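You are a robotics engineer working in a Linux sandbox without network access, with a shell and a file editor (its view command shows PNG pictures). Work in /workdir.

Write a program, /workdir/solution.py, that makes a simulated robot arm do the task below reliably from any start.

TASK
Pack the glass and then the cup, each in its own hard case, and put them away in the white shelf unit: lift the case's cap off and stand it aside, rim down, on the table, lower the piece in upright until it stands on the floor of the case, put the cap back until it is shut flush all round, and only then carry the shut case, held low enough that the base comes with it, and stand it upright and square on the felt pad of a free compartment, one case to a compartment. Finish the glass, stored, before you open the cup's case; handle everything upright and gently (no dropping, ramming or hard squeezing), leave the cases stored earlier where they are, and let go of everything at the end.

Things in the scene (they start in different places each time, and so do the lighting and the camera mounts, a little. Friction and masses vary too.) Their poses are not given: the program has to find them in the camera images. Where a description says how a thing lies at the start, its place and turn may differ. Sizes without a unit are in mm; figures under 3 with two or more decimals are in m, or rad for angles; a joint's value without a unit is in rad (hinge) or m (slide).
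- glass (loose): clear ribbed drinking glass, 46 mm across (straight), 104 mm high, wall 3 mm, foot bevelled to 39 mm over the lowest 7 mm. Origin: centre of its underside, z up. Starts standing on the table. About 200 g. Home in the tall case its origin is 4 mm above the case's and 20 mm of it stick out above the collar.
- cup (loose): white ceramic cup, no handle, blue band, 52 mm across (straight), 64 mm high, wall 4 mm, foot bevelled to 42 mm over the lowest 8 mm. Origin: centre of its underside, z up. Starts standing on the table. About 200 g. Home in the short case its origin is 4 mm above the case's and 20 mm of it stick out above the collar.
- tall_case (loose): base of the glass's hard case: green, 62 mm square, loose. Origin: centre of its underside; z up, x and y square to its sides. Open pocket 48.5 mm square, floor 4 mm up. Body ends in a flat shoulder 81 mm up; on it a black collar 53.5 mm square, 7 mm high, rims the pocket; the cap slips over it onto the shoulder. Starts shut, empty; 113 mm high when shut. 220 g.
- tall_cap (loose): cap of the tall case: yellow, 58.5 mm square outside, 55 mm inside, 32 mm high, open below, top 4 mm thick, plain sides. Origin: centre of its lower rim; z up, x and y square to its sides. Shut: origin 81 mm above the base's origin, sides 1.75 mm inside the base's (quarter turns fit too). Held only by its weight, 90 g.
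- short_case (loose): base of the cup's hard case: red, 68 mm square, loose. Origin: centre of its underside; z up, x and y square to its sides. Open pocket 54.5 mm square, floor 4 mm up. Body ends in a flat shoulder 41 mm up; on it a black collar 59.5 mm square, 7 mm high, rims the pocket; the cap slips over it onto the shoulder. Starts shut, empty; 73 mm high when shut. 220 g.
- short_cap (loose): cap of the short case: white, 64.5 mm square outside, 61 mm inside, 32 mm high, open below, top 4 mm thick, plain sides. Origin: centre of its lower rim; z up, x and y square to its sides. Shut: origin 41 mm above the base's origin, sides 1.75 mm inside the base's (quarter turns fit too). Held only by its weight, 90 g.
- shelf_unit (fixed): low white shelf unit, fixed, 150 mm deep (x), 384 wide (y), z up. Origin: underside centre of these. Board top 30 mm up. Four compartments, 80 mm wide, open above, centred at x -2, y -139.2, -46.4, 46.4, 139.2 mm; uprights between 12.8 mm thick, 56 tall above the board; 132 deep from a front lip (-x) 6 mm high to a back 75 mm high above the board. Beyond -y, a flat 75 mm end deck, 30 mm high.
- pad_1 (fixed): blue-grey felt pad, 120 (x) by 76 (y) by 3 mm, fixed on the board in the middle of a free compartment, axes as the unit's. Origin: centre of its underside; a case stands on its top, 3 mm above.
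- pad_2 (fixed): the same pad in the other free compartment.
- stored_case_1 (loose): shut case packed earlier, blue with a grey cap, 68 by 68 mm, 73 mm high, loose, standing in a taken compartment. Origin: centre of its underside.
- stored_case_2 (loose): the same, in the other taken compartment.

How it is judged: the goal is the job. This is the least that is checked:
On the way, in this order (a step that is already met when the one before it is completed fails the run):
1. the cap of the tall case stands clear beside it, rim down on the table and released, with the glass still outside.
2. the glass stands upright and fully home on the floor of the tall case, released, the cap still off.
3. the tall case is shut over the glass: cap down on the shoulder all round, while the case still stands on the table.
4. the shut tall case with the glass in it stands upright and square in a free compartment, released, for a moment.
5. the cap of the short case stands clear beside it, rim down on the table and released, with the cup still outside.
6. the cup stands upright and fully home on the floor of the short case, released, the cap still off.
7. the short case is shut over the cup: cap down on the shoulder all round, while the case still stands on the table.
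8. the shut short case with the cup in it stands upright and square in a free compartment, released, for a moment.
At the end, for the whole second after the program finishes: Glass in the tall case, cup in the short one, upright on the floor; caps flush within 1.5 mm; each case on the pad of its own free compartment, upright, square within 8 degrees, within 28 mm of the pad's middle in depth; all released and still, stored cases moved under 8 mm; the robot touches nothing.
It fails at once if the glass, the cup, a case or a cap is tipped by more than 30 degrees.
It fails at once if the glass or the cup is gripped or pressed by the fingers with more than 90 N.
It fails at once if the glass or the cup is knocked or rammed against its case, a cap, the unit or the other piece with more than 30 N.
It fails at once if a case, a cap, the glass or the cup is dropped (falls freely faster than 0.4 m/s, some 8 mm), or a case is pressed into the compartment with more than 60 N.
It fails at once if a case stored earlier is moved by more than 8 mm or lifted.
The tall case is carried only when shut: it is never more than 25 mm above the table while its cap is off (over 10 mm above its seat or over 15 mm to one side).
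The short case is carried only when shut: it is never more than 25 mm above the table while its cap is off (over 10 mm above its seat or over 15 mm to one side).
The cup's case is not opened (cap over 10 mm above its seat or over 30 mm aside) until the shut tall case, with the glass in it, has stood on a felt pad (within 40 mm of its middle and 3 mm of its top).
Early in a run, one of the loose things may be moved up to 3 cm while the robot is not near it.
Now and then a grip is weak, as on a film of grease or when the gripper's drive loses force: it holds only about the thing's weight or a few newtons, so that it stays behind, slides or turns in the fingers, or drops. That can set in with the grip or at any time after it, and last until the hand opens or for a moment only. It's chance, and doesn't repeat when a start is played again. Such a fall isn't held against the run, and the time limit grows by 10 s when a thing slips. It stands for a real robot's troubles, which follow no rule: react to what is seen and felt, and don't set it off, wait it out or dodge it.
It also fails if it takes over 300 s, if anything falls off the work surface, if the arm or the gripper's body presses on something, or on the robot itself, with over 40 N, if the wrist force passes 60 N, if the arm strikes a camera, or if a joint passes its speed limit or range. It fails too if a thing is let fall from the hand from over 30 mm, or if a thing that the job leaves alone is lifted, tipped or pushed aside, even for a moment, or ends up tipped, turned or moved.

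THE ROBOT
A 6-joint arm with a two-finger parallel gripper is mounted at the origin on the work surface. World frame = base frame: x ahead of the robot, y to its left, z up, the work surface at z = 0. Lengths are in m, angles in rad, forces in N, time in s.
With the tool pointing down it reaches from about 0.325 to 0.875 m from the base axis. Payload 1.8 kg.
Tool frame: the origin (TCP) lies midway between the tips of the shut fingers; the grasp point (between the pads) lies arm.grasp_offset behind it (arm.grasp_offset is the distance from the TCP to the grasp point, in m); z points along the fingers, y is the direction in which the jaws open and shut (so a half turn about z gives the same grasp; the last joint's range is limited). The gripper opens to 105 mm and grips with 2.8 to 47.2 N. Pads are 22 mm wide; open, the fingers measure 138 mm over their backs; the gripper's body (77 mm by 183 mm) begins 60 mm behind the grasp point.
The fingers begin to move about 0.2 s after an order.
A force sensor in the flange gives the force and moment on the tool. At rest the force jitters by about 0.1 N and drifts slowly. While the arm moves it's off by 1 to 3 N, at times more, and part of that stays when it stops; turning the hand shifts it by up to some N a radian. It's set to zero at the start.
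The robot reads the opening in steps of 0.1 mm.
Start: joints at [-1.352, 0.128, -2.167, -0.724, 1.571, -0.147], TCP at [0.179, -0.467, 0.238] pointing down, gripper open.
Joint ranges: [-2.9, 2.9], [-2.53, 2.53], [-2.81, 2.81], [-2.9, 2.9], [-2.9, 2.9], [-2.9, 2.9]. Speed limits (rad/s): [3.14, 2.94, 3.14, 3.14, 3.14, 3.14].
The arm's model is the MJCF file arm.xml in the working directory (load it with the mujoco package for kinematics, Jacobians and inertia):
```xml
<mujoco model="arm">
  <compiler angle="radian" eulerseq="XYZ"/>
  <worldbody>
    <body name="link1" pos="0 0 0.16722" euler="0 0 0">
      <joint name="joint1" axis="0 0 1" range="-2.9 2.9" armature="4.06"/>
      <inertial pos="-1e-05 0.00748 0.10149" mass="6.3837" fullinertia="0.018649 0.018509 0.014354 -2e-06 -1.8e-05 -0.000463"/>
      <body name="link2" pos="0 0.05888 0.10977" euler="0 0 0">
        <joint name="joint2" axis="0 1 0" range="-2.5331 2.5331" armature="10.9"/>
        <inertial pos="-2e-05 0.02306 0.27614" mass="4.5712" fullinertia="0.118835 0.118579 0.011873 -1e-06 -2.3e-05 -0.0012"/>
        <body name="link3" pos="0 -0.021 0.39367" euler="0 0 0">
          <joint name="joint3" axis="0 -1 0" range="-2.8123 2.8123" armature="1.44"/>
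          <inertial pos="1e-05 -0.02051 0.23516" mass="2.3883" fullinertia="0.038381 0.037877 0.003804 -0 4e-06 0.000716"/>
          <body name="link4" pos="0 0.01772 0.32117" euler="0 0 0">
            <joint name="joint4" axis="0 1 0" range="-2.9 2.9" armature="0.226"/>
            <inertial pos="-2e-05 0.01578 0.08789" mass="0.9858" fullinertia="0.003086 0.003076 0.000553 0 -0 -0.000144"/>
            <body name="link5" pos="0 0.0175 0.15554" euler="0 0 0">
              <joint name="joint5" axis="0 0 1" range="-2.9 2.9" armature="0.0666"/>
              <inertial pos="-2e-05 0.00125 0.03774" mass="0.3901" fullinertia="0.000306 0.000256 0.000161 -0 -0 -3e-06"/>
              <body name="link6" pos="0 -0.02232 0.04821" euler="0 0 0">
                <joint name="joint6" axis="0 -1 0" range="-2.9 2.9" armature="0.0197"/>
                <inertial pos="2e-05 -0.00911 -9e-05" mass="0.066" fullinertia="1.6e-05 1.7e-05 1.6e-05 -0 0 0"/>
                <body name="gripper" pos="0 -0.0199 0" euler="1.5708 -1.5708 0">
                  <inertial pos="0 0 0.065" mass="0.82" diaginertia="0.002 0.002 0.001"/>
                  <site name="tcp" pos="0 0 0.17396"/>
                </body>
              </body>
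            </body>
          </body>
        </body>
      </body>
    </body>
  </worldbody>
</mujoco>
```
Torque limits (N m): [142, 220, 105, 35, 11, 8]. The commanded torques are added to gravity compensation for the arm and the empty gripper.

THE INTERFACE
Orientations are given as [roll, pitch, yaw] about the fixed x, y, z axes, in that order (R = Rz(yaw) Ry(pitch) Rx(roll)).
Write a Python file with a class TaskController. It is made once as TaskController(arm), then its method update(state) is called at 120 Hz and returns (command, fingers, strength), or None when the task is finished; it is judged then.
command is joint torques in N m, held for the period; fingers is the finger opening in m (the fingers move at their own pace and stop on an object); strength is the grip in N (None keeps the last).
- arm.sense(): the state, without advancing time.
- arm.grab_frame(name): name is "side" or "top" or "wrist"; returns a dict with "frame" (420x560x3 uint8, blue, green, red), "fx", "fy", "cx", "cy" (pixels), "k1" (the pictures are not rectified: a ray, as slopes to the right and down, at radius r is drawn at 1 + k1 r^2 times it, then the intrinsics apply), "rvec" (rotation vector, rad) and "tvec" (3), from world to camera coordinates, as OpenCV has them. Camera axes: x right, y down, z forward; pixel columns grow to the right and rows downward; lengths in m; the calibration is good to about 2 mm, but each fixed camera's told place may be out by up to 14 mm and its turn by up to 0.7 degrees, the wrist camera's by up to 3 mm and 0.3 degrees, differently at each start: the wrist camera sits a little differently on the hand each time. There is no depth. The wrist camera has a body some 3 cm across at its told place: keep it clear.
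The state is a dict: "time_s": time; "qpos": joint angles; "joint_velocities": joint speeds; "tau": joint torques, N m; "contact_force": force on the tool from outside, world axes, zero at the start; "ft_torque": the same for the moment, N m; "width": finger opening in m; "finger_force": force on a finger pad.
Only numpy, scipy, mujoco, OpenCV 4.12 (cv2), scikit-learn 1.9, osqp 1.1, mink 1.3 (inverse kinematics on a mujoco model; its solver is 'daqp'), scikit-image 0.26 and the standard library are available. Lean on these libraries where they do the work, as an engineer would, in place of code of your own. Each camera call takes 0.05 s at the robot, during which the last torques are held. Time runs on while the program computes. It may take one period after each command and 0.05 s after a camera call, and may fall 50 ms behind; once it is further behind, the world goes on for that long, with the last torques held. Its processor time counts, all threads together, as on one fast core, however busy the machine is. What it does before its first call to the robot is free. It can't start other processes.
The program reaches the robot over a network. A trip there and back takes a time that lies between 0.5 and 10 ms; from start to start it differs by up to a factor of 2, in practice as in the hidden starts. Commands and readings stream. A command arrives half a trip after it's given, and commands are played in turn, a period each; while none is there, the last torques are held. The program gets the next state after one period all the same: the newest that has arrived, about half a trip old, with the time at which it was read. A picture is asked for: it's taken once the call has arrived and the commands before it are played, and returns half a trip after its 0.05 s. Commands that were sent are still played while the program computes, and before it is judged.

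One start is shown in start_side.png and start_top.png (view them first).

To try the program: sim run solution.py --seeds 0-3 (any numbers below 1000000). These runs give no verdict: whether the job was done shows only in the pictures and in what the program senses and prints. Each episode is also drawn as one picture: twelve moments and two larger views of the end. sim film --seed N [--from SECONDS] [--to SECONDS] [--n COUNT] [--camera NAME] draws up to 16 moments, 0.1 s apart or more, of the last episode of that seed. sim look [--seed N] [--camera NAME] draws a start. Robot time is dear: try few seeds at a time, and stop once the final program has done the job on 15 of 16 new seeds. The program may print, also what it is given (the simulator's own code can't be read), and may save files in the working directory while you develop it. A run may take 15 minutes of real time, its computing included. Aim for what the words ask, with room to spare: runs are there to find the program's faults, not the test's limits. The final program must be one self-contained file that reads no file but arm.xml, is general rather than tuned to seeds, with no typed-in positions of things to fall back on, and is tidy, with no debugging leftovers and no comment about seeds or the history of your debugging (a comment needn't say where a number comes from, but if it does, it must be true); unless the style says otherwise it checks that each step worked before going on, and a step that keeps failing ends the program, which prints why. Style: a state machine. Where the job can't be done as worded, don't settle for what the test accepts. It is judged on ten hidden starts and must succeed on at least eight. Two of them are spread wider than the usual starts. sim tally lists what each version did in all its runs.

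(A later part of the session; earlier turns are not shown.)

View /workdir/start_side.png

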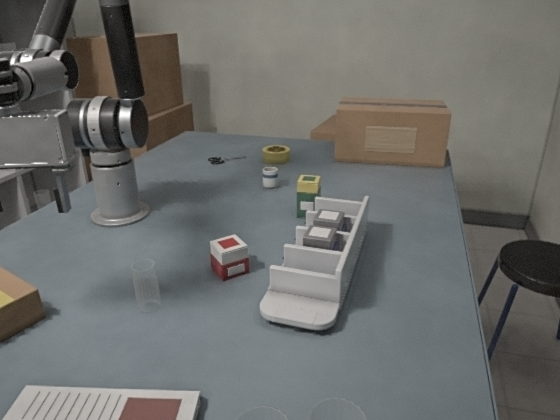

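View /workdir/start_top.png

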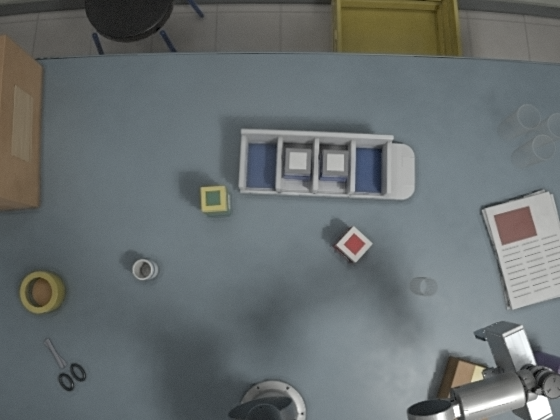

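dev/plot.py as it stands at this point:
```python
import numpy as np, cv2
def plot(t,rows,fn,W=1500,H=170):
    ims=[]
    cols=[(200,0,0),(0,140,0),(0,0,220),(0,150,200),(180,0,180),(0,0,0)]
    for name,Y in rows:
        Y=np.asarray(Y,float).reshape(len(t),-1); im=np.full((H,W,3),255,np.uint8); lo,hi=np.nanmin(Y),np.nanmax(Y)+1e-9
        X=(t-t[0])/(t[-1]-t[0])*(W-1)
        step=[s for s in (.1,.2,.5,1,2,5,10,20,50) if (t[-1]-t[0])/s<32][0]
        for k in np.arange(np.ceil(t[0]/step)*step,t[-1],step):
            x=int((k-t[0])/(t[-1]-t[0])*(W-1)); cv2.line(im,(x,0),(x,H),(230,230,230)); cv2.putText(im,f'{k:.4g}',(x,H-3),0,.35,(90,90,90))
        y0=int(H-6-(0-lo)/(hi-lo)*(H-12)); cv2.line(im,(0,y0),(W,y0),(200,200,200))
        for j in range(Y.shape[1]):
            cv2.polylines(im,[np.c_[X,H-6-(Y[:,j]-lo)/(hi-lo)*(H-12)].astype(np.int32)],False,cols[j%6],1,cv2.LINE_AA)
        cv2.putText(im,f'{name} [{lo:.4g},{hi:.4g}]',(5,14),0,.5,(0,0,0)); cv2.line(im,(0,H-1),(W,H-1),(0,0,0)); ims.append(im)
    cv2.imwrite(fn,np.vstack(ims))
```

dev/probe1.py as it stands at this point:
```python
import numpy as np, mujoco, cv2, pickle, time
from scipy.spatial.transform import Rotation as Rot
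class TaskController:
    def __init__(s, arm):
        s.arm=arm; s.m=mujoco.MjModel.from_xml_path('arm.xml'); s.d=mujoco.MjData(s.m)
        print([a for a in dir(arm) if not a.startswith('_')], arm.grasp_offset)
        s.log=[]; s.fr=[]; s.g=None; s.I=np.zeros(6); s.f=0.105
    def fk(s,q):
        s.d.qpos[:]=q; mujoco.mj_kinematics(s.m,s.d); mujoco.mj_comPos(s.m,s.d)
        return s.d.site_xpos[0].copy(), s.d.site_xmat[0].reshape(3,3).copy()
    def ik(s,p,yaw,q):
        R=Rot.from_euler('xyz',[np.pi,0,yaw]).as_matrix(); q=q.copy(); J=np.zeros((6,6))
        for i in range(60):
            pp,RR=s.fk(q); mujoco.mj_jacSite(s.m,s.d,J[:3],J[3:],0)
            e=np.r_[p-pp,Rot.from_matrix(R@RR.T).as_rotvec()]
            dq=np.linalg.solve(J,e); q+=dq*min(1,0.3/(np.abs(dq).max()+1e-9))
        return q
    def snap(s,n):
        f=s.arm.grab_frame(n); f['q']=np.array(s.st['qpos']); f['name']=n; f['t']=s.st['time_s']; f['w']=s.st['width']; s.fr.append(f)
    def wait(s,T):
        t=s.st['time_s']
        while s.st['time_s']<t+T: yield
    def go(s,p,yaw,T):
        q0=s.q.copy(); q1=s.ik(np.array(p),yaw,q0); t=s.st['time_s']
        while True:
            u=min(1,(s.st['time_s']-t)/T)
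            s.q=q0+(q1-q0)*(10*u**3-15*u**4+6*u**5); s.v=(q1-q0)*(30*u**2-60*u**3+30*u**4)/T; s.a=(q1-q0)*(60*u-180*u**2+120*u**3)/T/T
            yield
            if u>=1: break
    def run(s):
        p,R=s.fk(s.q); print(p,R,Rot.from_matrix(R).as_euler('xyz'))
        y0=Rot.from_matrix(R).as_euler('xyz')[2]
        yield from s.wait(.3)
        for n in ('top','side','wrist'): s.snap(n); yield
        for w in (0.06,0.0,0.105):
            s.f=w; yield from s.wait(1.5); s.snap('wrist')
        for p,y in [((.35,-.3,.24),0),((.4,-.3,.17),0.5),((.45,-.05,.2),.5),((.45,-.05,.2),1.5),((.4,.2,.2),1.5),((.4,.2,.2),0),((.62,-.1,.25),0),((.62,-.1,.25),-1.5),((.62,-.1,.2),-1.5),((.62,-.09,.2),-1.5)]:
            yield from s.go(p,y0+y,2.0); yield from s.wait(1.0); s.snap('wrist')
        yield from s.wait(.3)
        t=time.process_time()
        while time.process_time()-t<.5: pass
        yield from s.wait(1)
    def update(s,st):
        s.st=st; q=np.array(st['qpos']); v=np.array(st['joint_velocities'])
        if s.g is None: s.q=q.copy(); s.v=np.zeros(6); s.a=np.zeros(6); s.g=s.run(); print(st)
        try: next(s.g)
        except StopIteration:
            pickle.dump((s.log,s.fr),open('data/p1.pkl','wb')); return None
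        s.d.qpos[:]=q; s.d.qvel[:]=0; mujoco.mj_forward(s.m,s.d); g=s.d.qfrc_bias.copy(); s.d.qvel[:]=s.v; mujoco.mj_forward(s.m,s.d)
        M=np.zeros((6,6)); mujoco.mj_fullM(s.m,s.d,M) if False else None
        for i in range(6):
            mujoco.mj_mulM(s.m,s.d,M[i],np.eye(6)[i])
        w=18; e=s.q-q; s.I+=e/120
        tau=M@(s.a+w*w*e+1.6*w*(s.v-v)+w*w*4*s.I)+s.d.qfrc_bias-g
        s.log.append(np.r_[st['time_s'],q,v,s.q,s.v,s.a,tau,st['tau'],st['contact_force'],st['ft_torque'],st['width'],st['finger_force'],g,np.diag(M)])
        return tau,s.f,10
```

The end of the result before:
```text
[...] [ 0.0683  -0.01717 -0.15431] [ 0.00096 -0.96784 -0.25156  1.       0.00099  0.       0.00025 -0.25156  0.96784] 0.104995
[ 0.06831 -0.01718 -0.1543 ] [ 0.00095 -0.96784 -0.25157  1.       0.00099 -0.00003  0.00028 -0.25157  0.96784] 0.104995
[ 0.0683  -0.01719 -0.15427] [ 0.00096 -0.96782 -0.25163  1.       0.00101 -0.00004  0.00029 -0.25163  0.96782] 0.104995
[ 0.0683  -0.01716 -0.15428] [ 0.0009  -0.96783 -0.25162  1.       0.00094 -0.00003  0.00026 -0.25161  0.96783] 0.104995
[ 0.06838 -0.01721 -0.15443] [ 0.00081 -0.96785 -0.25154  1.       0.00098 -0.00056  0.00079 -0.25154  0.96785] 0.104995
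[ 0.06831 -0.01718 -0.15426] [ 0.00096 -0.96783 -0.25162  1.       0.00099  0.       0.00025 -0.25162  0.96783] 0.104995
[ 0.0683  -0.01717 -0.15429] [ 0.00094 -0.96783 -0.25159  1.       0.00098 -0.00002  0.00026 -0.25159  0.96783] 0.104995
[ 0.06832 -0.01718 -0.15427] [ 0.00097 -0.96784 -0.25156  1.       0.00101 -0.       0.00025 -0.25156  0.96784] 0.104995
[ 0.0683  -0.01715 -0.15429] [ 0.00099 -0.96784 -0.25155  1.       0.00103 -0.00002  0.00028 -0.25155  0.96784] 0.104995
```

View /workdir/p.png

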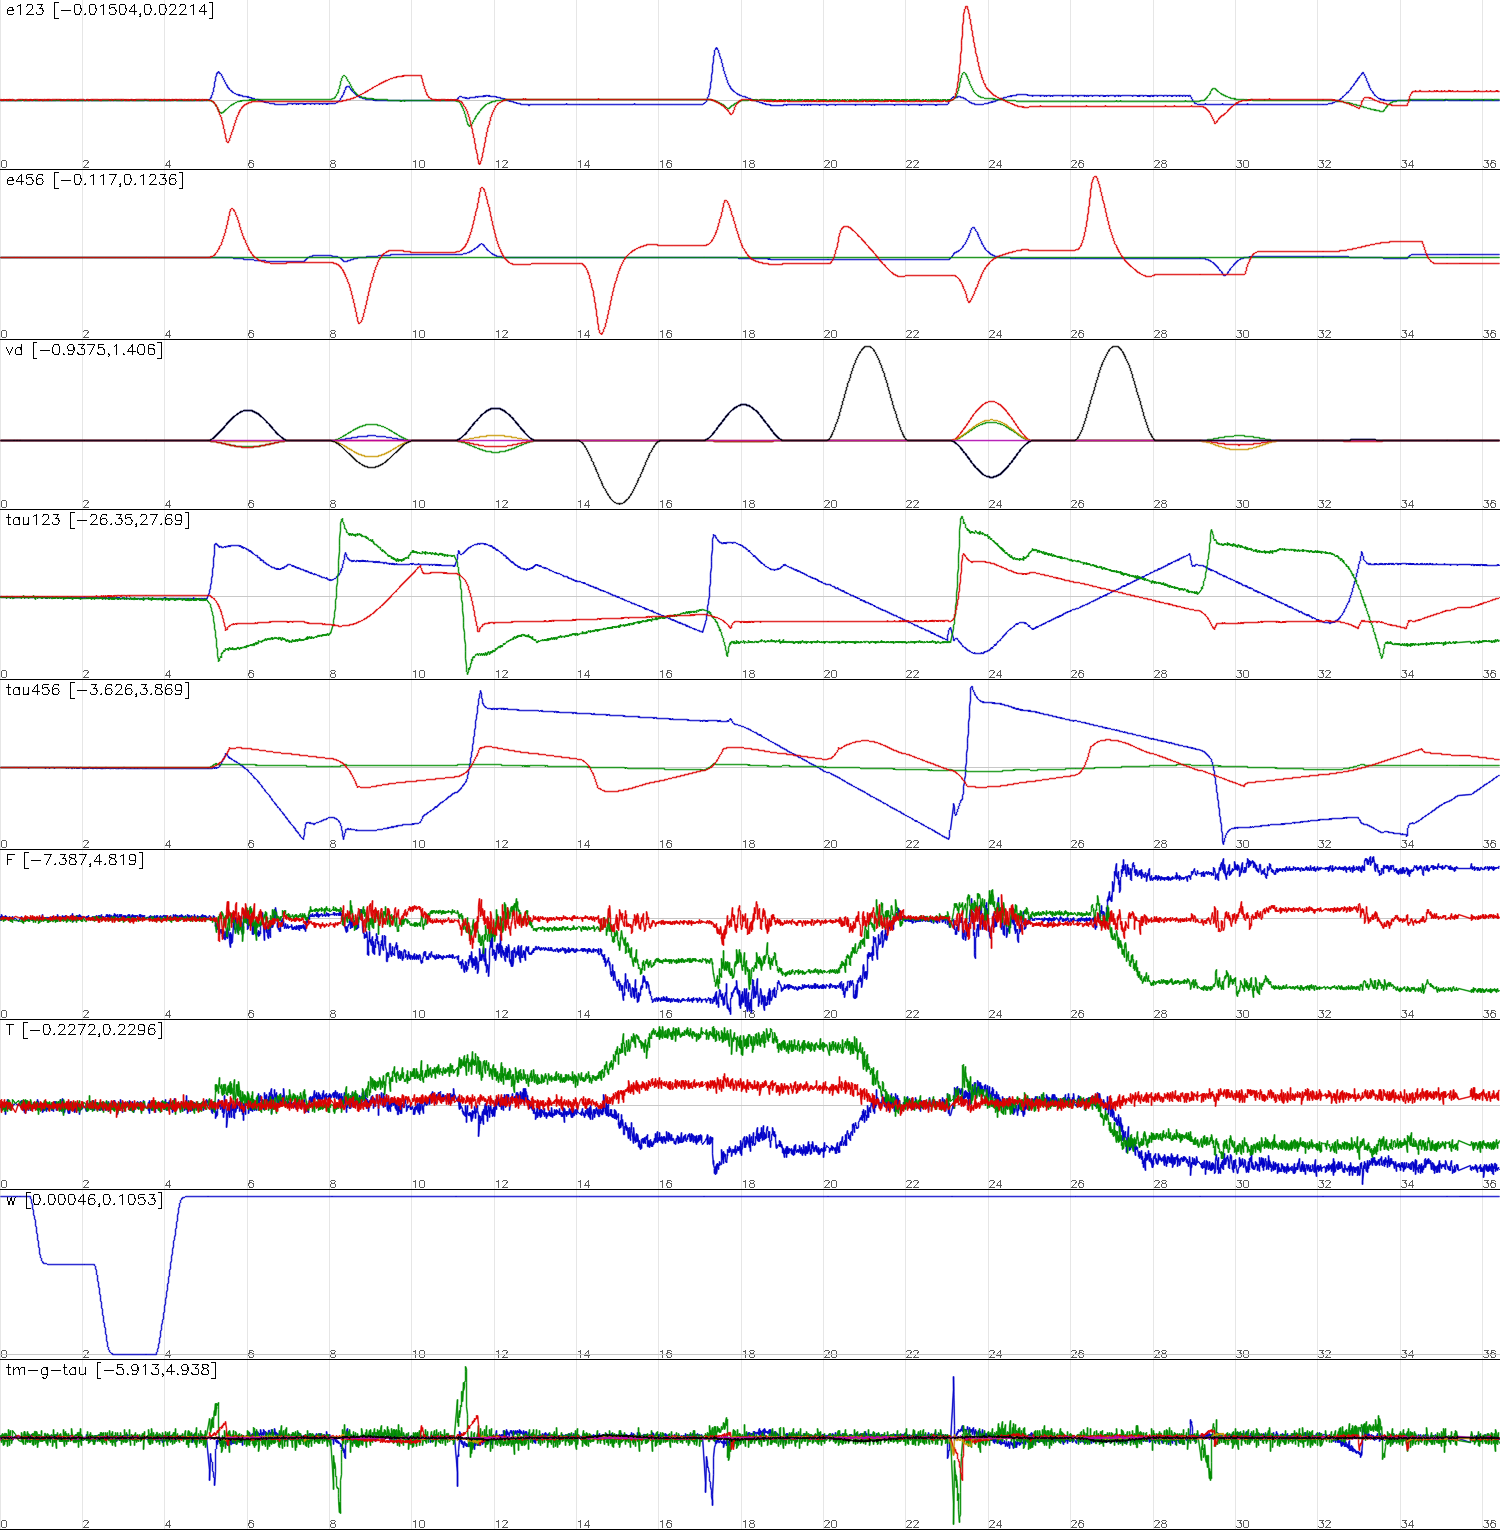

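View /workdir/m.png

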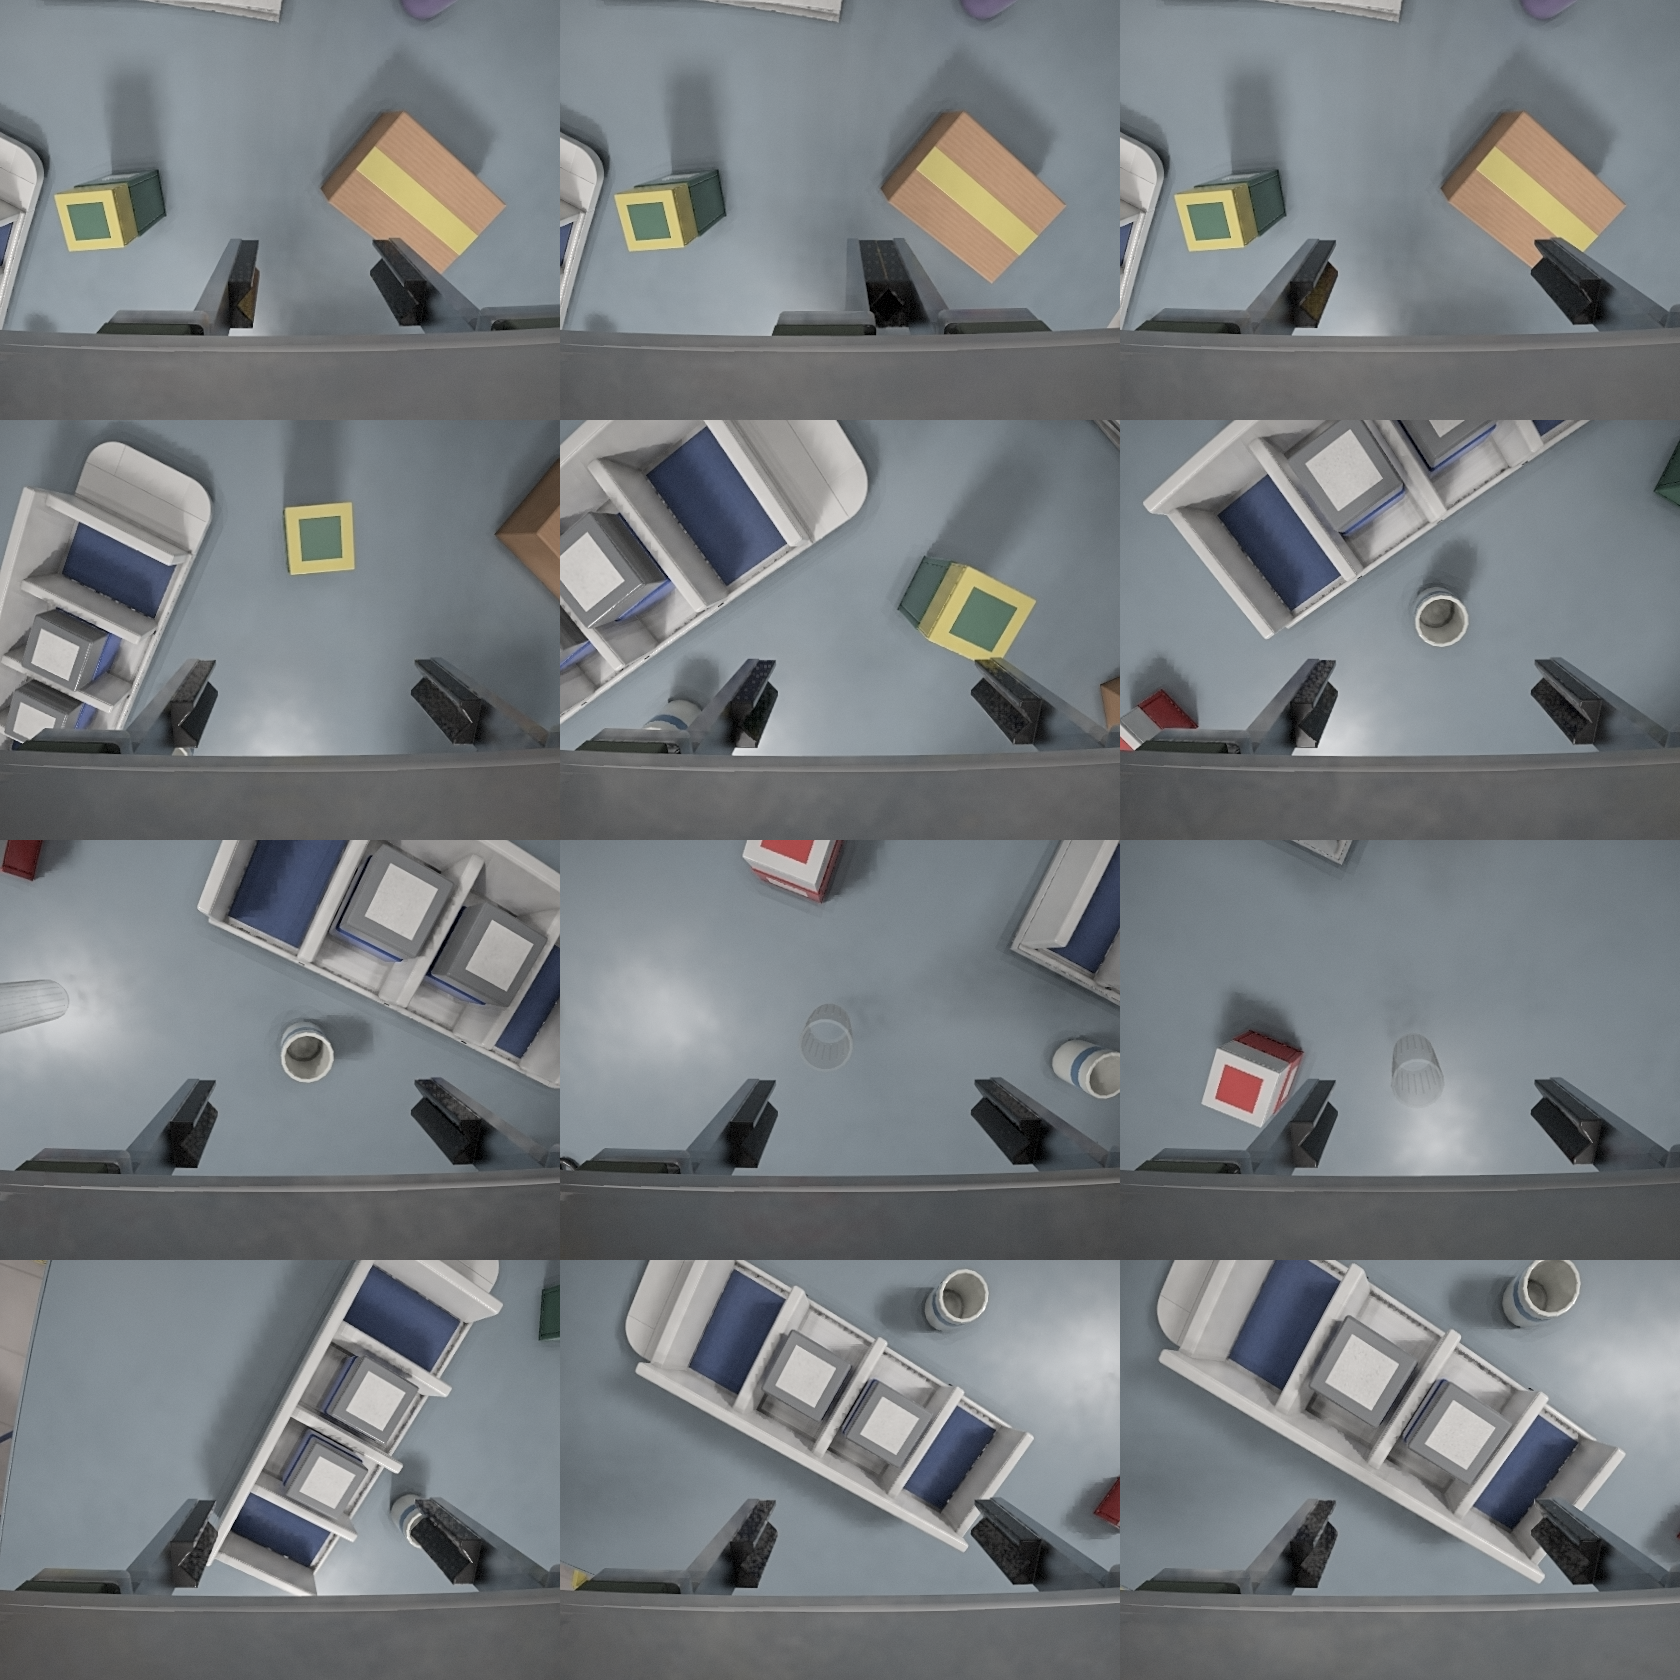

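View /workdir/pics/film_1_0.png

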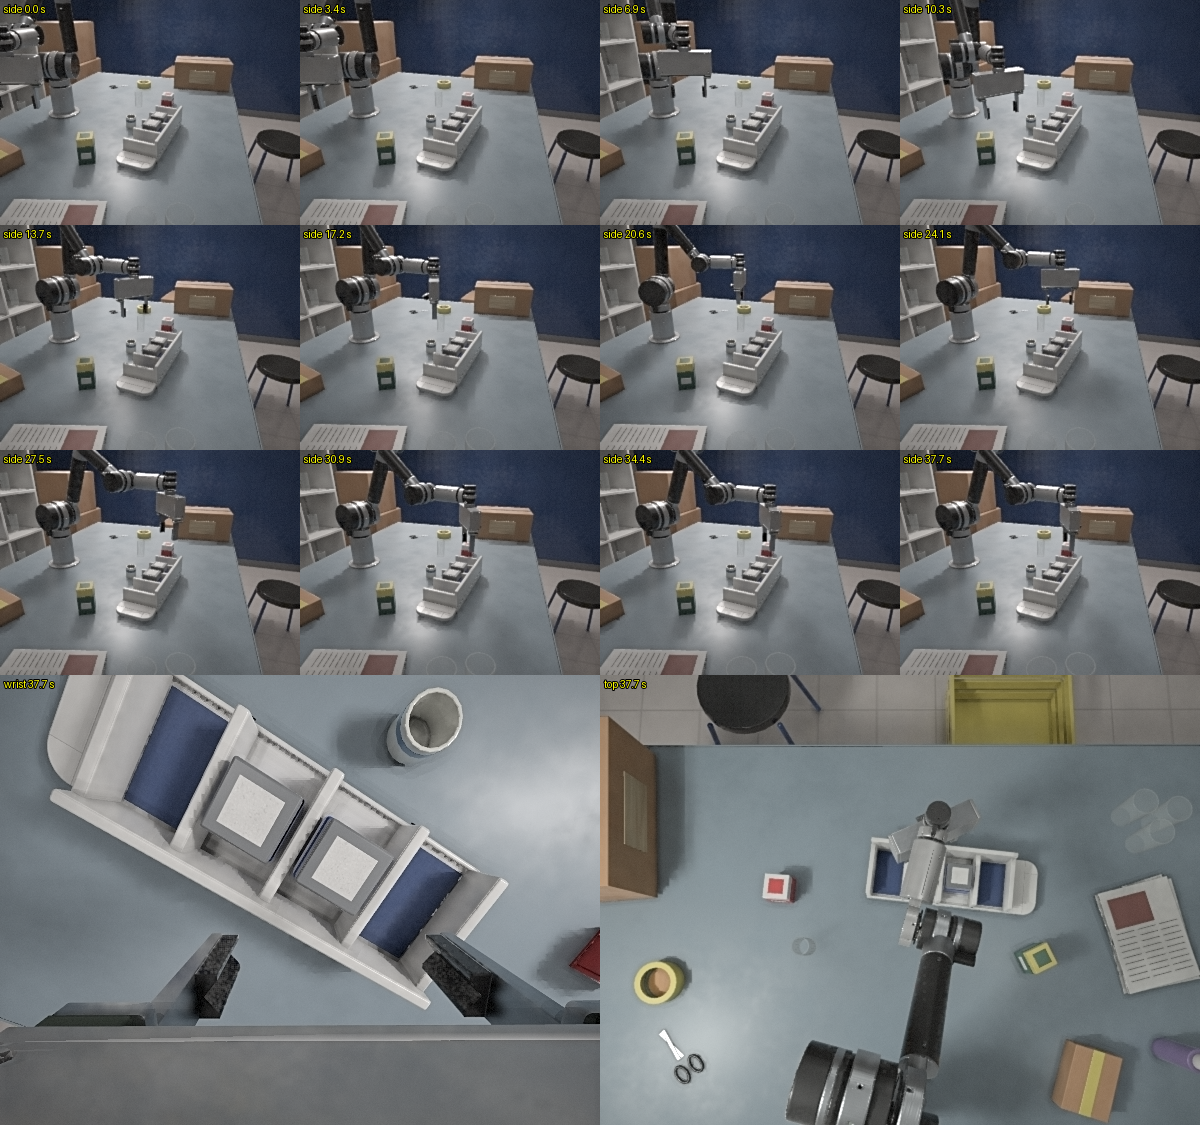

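```bash
cd /workdir; python - <<'E'
import sys;sys.path.insert(0,'dev')
import pickle,numpy as np,cv2,mujoco
from plot import plot
from scipy.signal import savgol_filter
np.set_printoptions(precision=3,suppress=True,linewidth=150)
L,F=pickle.load(open('data/p1.pkl','rb'));L=np.array(L)
t=L[:,0];q,v,qd,vd,ad,tau,tm=[L[:,1+6*i:7+6*i] for i in range(7)]
m=mujoco.MjModel.from_xml_path('arm.xml');d=mujoco.MjData(m)
a=savgol_filter(v,7,2,deriv=1,delta=1/120,axis=0)
fr=[]
for i in range(len(t)):
    d.qpos[:]=q[i];d.qvel[:]=v[i];d.qacc[:]=a[i];mujoco.mj_inverse(m,d);fr.append(tm[i]-d.qfrc_inverse)
fr=np.array(fr);g=L[:,51:57]
ims=[]
for j in range(6):
    k=np.abs(v[:,j])>0.03
    if k.sum()>20:
        A=np.c_[np.sign(v[k,j]),v[k,j],np.ones(k.sum()),np.sign(v[k,j])*np.abs(g[k,j])];c=np.linalg.lstsq(A,fr[k,j],rcond=None)[0];print(j,c,(A@c-fr[k,j]).std())
    im=np.full((400,500,3),255,np.uint8);x=np.sign(v[:,j])*np.abs(v[:,j])**.5;mx=np.abs(fr[:,j]).max()
    for xx,yy in zip(x,fr[:,j]): cv2.circle(im,(int(250+240*xx/np.abs(x).max()),int(200-190*yy/mx)),1,(200,0,0))
    cv2.putText(im,f'{j} vmax {np.abs(v[:,j]).max():.2f} f {mx:.2f}',(5,15),0,.5,(0,0,0));ims.append(im)
    A=np.c_[[np.roll(tau[:,j],k) for k in range(1,9)]].T; print('fir',np.linalg.lstsq(A[600:4000],(tm-g)[600:4000,j],rcond=None)[0])
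    dv=np.gradient(q[:,j],t); A=np.c_[[np.roll(dv,k) for k in range(-1,4)]].T; print('v',np.linalg.lstsq(A[600:4000],v[600:4000,j],rcond=None)[0])
cv2.imwrite('m.png',np.vstack([np.hstack(ims[:3]),np.hstack(ims[3:])]))
k=(t>22.8)&(t<24)
plot(t[k],[(f'{n}{j}',Y) for j in (0,1,2,3) for n,Y in (('tau',np.c_[tau[k,j],(tm-g)[k,j],fr[k,j]]),('v',np.c_[vd[k,j],v[k,j]]))],'p.png')
E
```

View /workdir/p.png

View /workdir/m.png

```text
0 [11.394 10.706 -0.004  0.   ] 0.2670926159675811
fir [ 0.062  0.948 -0.011 -0.028 -0.034 -0.017  0.002  0.075]
v [0.405 0.221 0.296 0.066 0.011]
1 [13.856 15.591 -0.075  0.098] 0.2387516512036704
fir [ 0.038  0.985 -0.014 -0.013 -0.018 -0.022  0.002  0.042]
v [0.385 0.202 0.281 0.085 0.045]
2 [7.277 5.193 0.036 0.104] 0.08043521643078835
fir [ 0.112  0.935 -0.011 -0.039 -0.05  -0.056  0.005  0.101]
v [0.433 0.175 0.291 0.057 0.042]
3 [ 7.016  1.079  0.    -1.278] 0.04587106555624685
fir [ 0.164  0.828 -0.008  0.001 -0.016 -0.039  0.007  0.063]
v [ 0.337  0.324  0.281  0.098 -0.043]
fir [ 0.281  0.849 -0.189 -0.154 -0.115  0.05   0.092  0.178]
v [-0.001  0.001 -0.     0.004  0.004]
5 [    0.684     0.263     0.002 -2521.329] 0.035374100953996485
fir [ 1.364 -0.042 -1.118  1.    -0.482 -0.085 -0.356  0.647]
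v [ 0.155  0.507  0.307  0.114 -0.118]
```

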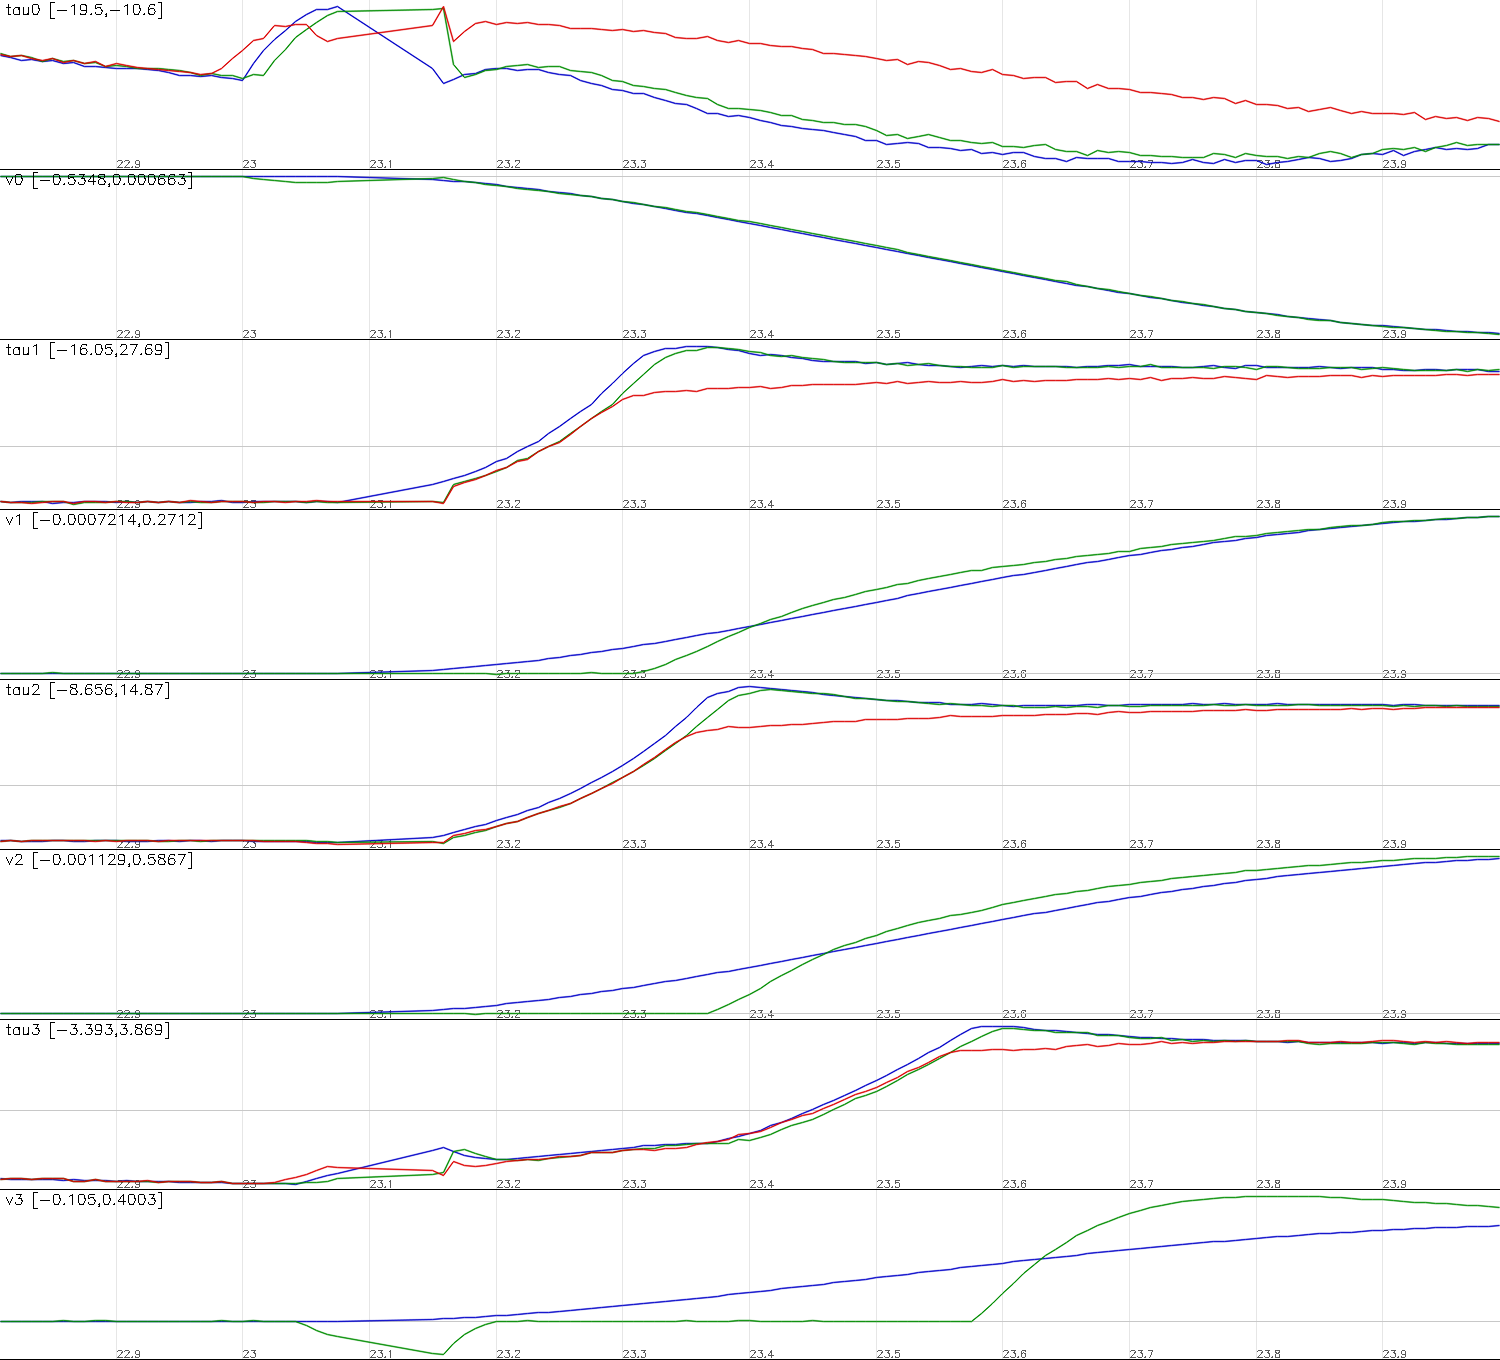

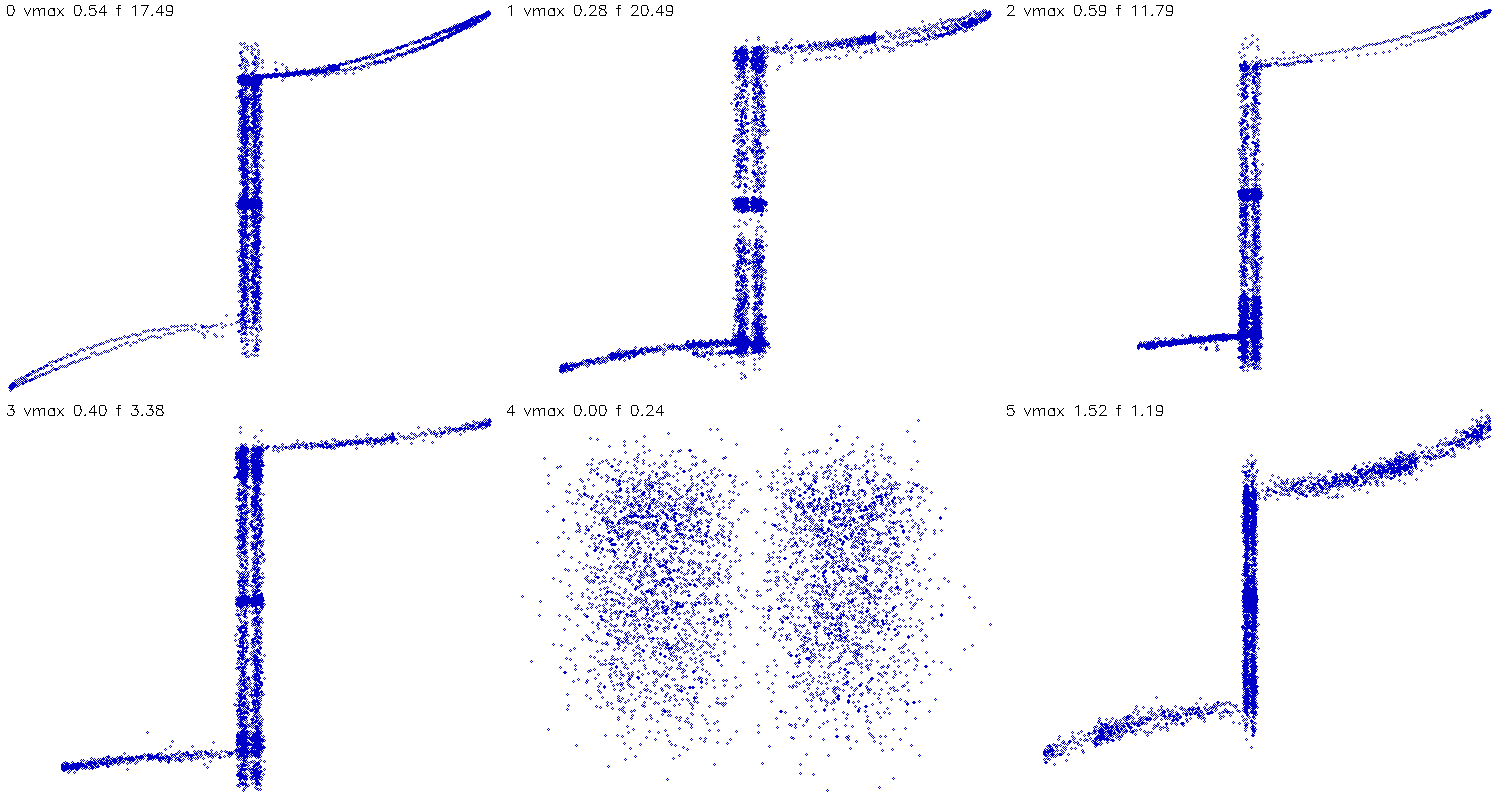

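```bash
cd /workdir; cat > dev/a_head.py <<'E'
"""Pack a glass and a cup in their hard cases and put the cases away in the shelf unit.

The program has four layers:
  Servo           joint torques that follow a tool-down reference pose, with friction compensation
  View, fit, ...  edge models of the things, fitted to the camera pictures
  Prism, ...      footprints with heights, for choosing grasps, free spots and carrying paths
  TaskController  the state machine; each state is a generator that yields once per control period

A pose is the array (x, y, z, yaw) in the base frame. Lengths are in m unless marked MM.
"""
from collections import Counter, deque
from dataclasses import dataclass
from enum import Enum, auto

import cv2
import mujoco
import numpy as np
from scipy import ndimage
from scipy.interpolate import CubicSpline
from scipy.optimize import least_squares
from scipy.spatial.transform import Rotation
from skimage.graph import route_through_array

cv2.setNumThreads(1)

MM = 1e-3
DT = 1 / 120
QUARTER = np.pi / 2


def wrap(angle, period=2 * np.pi):
    return (angle + period / 2) % period - period / 2


def rot_z(yaw):
    c, s = np.cos(yaw), np.sin(yaw)
    return np.array([[c, -s, 0], [s, c, 0], [0, 0, 1]])


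def tool_down(yaw):
    return rot_z(yaw) * [1, -1, -1]


def shifted(pose, x=0.0, y=0.0, z=0.0, yaw=0.0):
    """The pose moved along its own level axes."""
    return pose + np.r_[rot_z(pose[3]) @ [x, y, z], yaw]


def at_height(pose, z):
    return np.array([pose[0], pose[1], z, pose[3]])


def bearing(p):
    return np.arctan2(p[1], p[0])


def distance(a, b):
    return np.hypot(a[0] - b[0], a[1] - b[1])


E
cat > dev/b_servo.py <<'E'
# ---------------------------------------------------------------------------------------- servo

class Servo:
    """Computed-torque control of a tool-down pose.

    The joints have much dry friction. Its level is estimated while they turn and fed forward in
    the direction each joint has to go; a joint that sticks gets a rising extra push, and one that
    has arrived gets none, so that its own friction holds it still.
    """
    KP, KD = 380.0, 30.0
    CLOSING_RATE = 10.0
    COULOMB = np.array([11.4, 15.5, 8.2, 2.7, 1.0, 0.68])
    VISCOUS = np.array([10.7, 15.5, 5.2, 1.1, 0.5, 0.26])
    DEADBAND = np.array([1.5, 1.5, 2.0, 3.5, 8.0, 15.0]) * 1e-4
    LIMITS = np.array([142, 220, 105, 35, 11, 8]) * 0.8

    def __init__(self):
        self.model = mujoco.MjModel.from_xml_path("arm.xml")
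        self.data = mujoco.MjData(self.model)
        self.coulomb = self.COULOMB.copy()
        self.push = np.zeros(6)
        self.trim = np.zeros(6)
        self.payload = 0.0
        self.pose = self.q_ref = None
        self.v_ref = np.zeros(6)
        self.a_ref = np.zeros(6)
        self.error = np.zeros(6)

    def frame(self, q):
        """Position and rotation matrix of the TCP."""
        self.data.qpos[:] = q
        mujoco.mj_kinematics(self.model, self.data)
        return self.data.site_xpos[0].copy(), self.data.site_xmat[0].reshape(3, 3).copy()

    def tool_pose(self, q):
        p, rot = self.frame(q)
        return np.r_[p, bearing(p) + wrap(bearing(rot[:, 0]) - bearing(p))]

    def jacobian(self):
        jac = np.zeros((6, 6))
        mujoco.mj_comPos(self.model, self.data)
        mujoco.mj_jacSite(self.model, self.data, jac[:3], jac[3:], 0)
        return jac

    def start(self, q):
        self.pose = self.tool_pose(q)
        self.q_ref = self.solve(np.array(q))

    def solve(self, q):
        """Newton steps from q to the joint angles of the reference pose."""
        goal = tool_down(self.pose[3])
        for _ in range(2):
            p, rot = self.frame(q)
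            turn = goal @ rot.T
            turn = (turn - turn.T)[[2, 0, 1], [1, 2, 0]] / 2
            q = q + np.linalg.solve(self.jacobian(), np.r_[self.pose[:3] - p, turn])
        return q

    def torque(self, q, v):
        q_ref = self.solve(self.q_ref)
        v_ref = (q_ref - self.q_ref) / DT
        self.a_ref += 0.6 * (np.clip((v_ref - self.v_ref) / DT, -8, 8) - self.a_ref)
        self.q_ref, self.v_ref = q_ref, v_ref
        self.error = error = q_ref - 1.5 * DT * v_ref - q

        self.data.qvel[:] = 0
        mujoco.mj_forward(self.model, self.data)
        gravity = self.data.qfrc_bias.copy()
        self.data.qvel[:] = v_ref
        mujoco.mj_forward(self.model, self.data)
        model_torque = self.data.qfrc_bias - gravity + self.jacobian()[2] * self.payload * 9.81
        forward, feedback = np.zeros(6), np.zeros(6)
        mujoco.mj_mulM(self.model, self.data, forward, self.a_ref)
        mujoco.mj_mulM(self.model, self.data, feedback,
                       self.KP * error + self.KD * (v_ref - 1.5 * DT * self.a_ref - v))

        lag = error - 2 * DT * (v - v_ref)
        wanted = v_ref + self.CLOSING_RATE * np.sign(lag) * np.maximum(abs(lag) - self.DEADBAND, 0)
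        direction = np.clip(wanted / (2 * self.DEADBAND), -1, 1)
        driven = abs(direction) > 0.2
        stuck = driven & (abs(v) < 0.002) & (error * direction > self.DEADBAND * abs(direction))
        self.push = np.where(stuck, np.minimum(self.push + 2.0 * DT, 0.6), 0.5 * self.push)
        turning = (v * direction > 0.003) & (abs(v_ref) > 0.003)
        self.coulomb += turning * 2.0 * DT * feedback * direction
        self.coulomb = np.clip(self.coulomb, 0.5 * self.COULOMB, 1.7 * self.COULOMB)
        self.trim = np.where(turning, self.trim + 3.0 * DT * feedback, 0.9 * self.trim)
        self.trim = np.clip(self.trim, -0.3 * self.COULOMB, 0.3 * self.COULOMB)
        friction = direction * self.coulomb * (0.96 + self.push) + self.VISCOUS * v_ref + self.trim
        return np.clip(model_torque + forward + feedback + friction, -self.LIMITS, self.LIMITS)


E
cat > dev/tune.py <<'E'
import sys;sys.path.insert(0,'dev')
exec(open('dev/a_head.py').read()+open('dev/b_servo.py').read())
from plot import plot
np.set_printoptions(precision=2,suppress=True,linewidth=150)
def trial(delay,scale,show=False,seed=0):
    rng=np.random.default_rng(seed)
    m=mujoco.MjModel.from_xml_path('arm.xml');d=mujoco.MjData(m);m.opt.timestep=DT/4;m.opt.gravity[:]=0;m.opt.noslip_iterations=10
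    m.dof_solimp[:,:2]=.9999;m.dof_solref[:]=[.005,1]
    sc=scale*rng.uniform(.9,1.1,6);Fc=Servo.COULOMB*sc;m.dof_damping[:]=Servo.VISCOUS*sc
    d.qpos[:]=[-1.352, 0.128, -2.167, -0.724, 1.571, -0.147]
    S=Servo();S.start(d.qpos);Q=deque([np.zeros(6)]*delay);log=[];ends=[]
    def prog():
        for p,T in [((.4,-.3,.2,-.5),2),((.45,0,.2,1),1.5),((.45,0,.06,1),1),((.45,0,.04,1),2),((.451,0,.04,1),.3),((.451,.001,.04,1.02),.3),((.451,.001,.15,1.02),1),((.65,.1,.15,-1),2),((.65,.1,.05,-1),2),((.648,.1,.05,-1),.4)]:
            a=S.pose.copy();n=int(T/DT)
            for i in range(1,n+1):
                u=i/n;S.pose=a+(np.array(p)-a)*(10*u**3-15*u**4+6*u**5);yield
            for i in range(40):
                yield
                if i==24: ends.append(np.abs(log[-1][:4]))
    st=np.ones(6)
    for _ in prog():
        tau=S.torque(d.qpos+rng.normal(0,2e-5,6),d.qvel+rng.normal(0,5e-4,6))
        e=S.pose-S.tool_pose(d.qpos);log.append(np.r_[e*1e3,S.error*1e3,tau/Fc,S.coulomb/Fc])
        for k in range(4):
            Q.append(tau);d.qfrc_applied[:]=Q.popleft()
            st=np.where(abs(d.qvel)<1e-3,st+(1-st)*DT/4/.5,st*np.exp(-abs(d.qvel)*DT/4/2e-4))
            m.dof_frictionloss[:]=Fc*(1+.22*st);mujoco.mj_step(m,d)
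    log=np.array(log);print(delay,scale,'end max',np.max(ends,0),'track',abs(log[300:,4:10]).max(0),log[300:,4:10].std(0))
    if show: plot(np.arange(len(log))*DT,[('xyz',np.clip(log[:,:3],-1,1)),('e123',log[:,4:7]),('e456',log[:,7:10]),('tau',log[:,10:13]),('tau',log[:,13:16]),('c',log[:,16:])],'p.png')
for delay in (2,5,8):
    for sc in (.75,1,1.3): trial(delay,sc,delay==5 and sc==1)
E
python dev/tune.py
```

View /workdir/p.png

```text
2 0.75 end max [0.1  0.11 0.11 1.73] track [0.44 0.6  0.79 2.8  0.28 4.86] [0.12 0.15 0.22 0.64 0.02 1.82]
2 1 end max [0.09 0.12 0.11 1.63] track [0.8  0.61 0.91 1.58 0.28 8.23] [0.16 0.17 0.18 0.33 0.02 1.81]
2 1.3 end max [ 0.12  0.21  0.12 10.31] track [ 1.29  0.87  1.06  3.75  0.28 18.51] [0.31 0.24 0.27 0.76 0.02 5.29]
5 0.75 end max [0.08 0.12 0.12 1.82] track [0.5  0.85 0.84 2.95 0.28 4.46] [0.13 0.19 0.23 0.69 0.02 1.75]
5 1 end max [0.05 0.08 0.07 1.61] track [0.87 0.86 0.96 1.93 0.28 8.35] [0.14 0.18 0.18 0.35 0.02 1.78]
5 1.3 end max [0.08 0.12 0.08 8.79] track [ 1.47  0.86  1.24  2.76  0.28 19.05] [0.31 0.24 0.27 0.73 0.02 4.88]
8 0.75 end max [0.08 0.1  0.12 1.62] track [0.6  1.23 1.   3.38 0.28 4.5 ] [0.13 0.23 0.25 0.74 0.02 1.72]
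8 1 end max [0.04 0.06 0.05 1.47] track [0.9  1.12 1.12 2.51 0.28 8.52] [0.13 0.21 0.2  0.42 0.02 1.73]
8 1.3 end max [0.07 0.13 0.04 6.1 ] track [ 1.68  1.27  1.53  4.23  0.28 20.12] [0.31 0.24 0.29 0.76 0.02 4.76]
```

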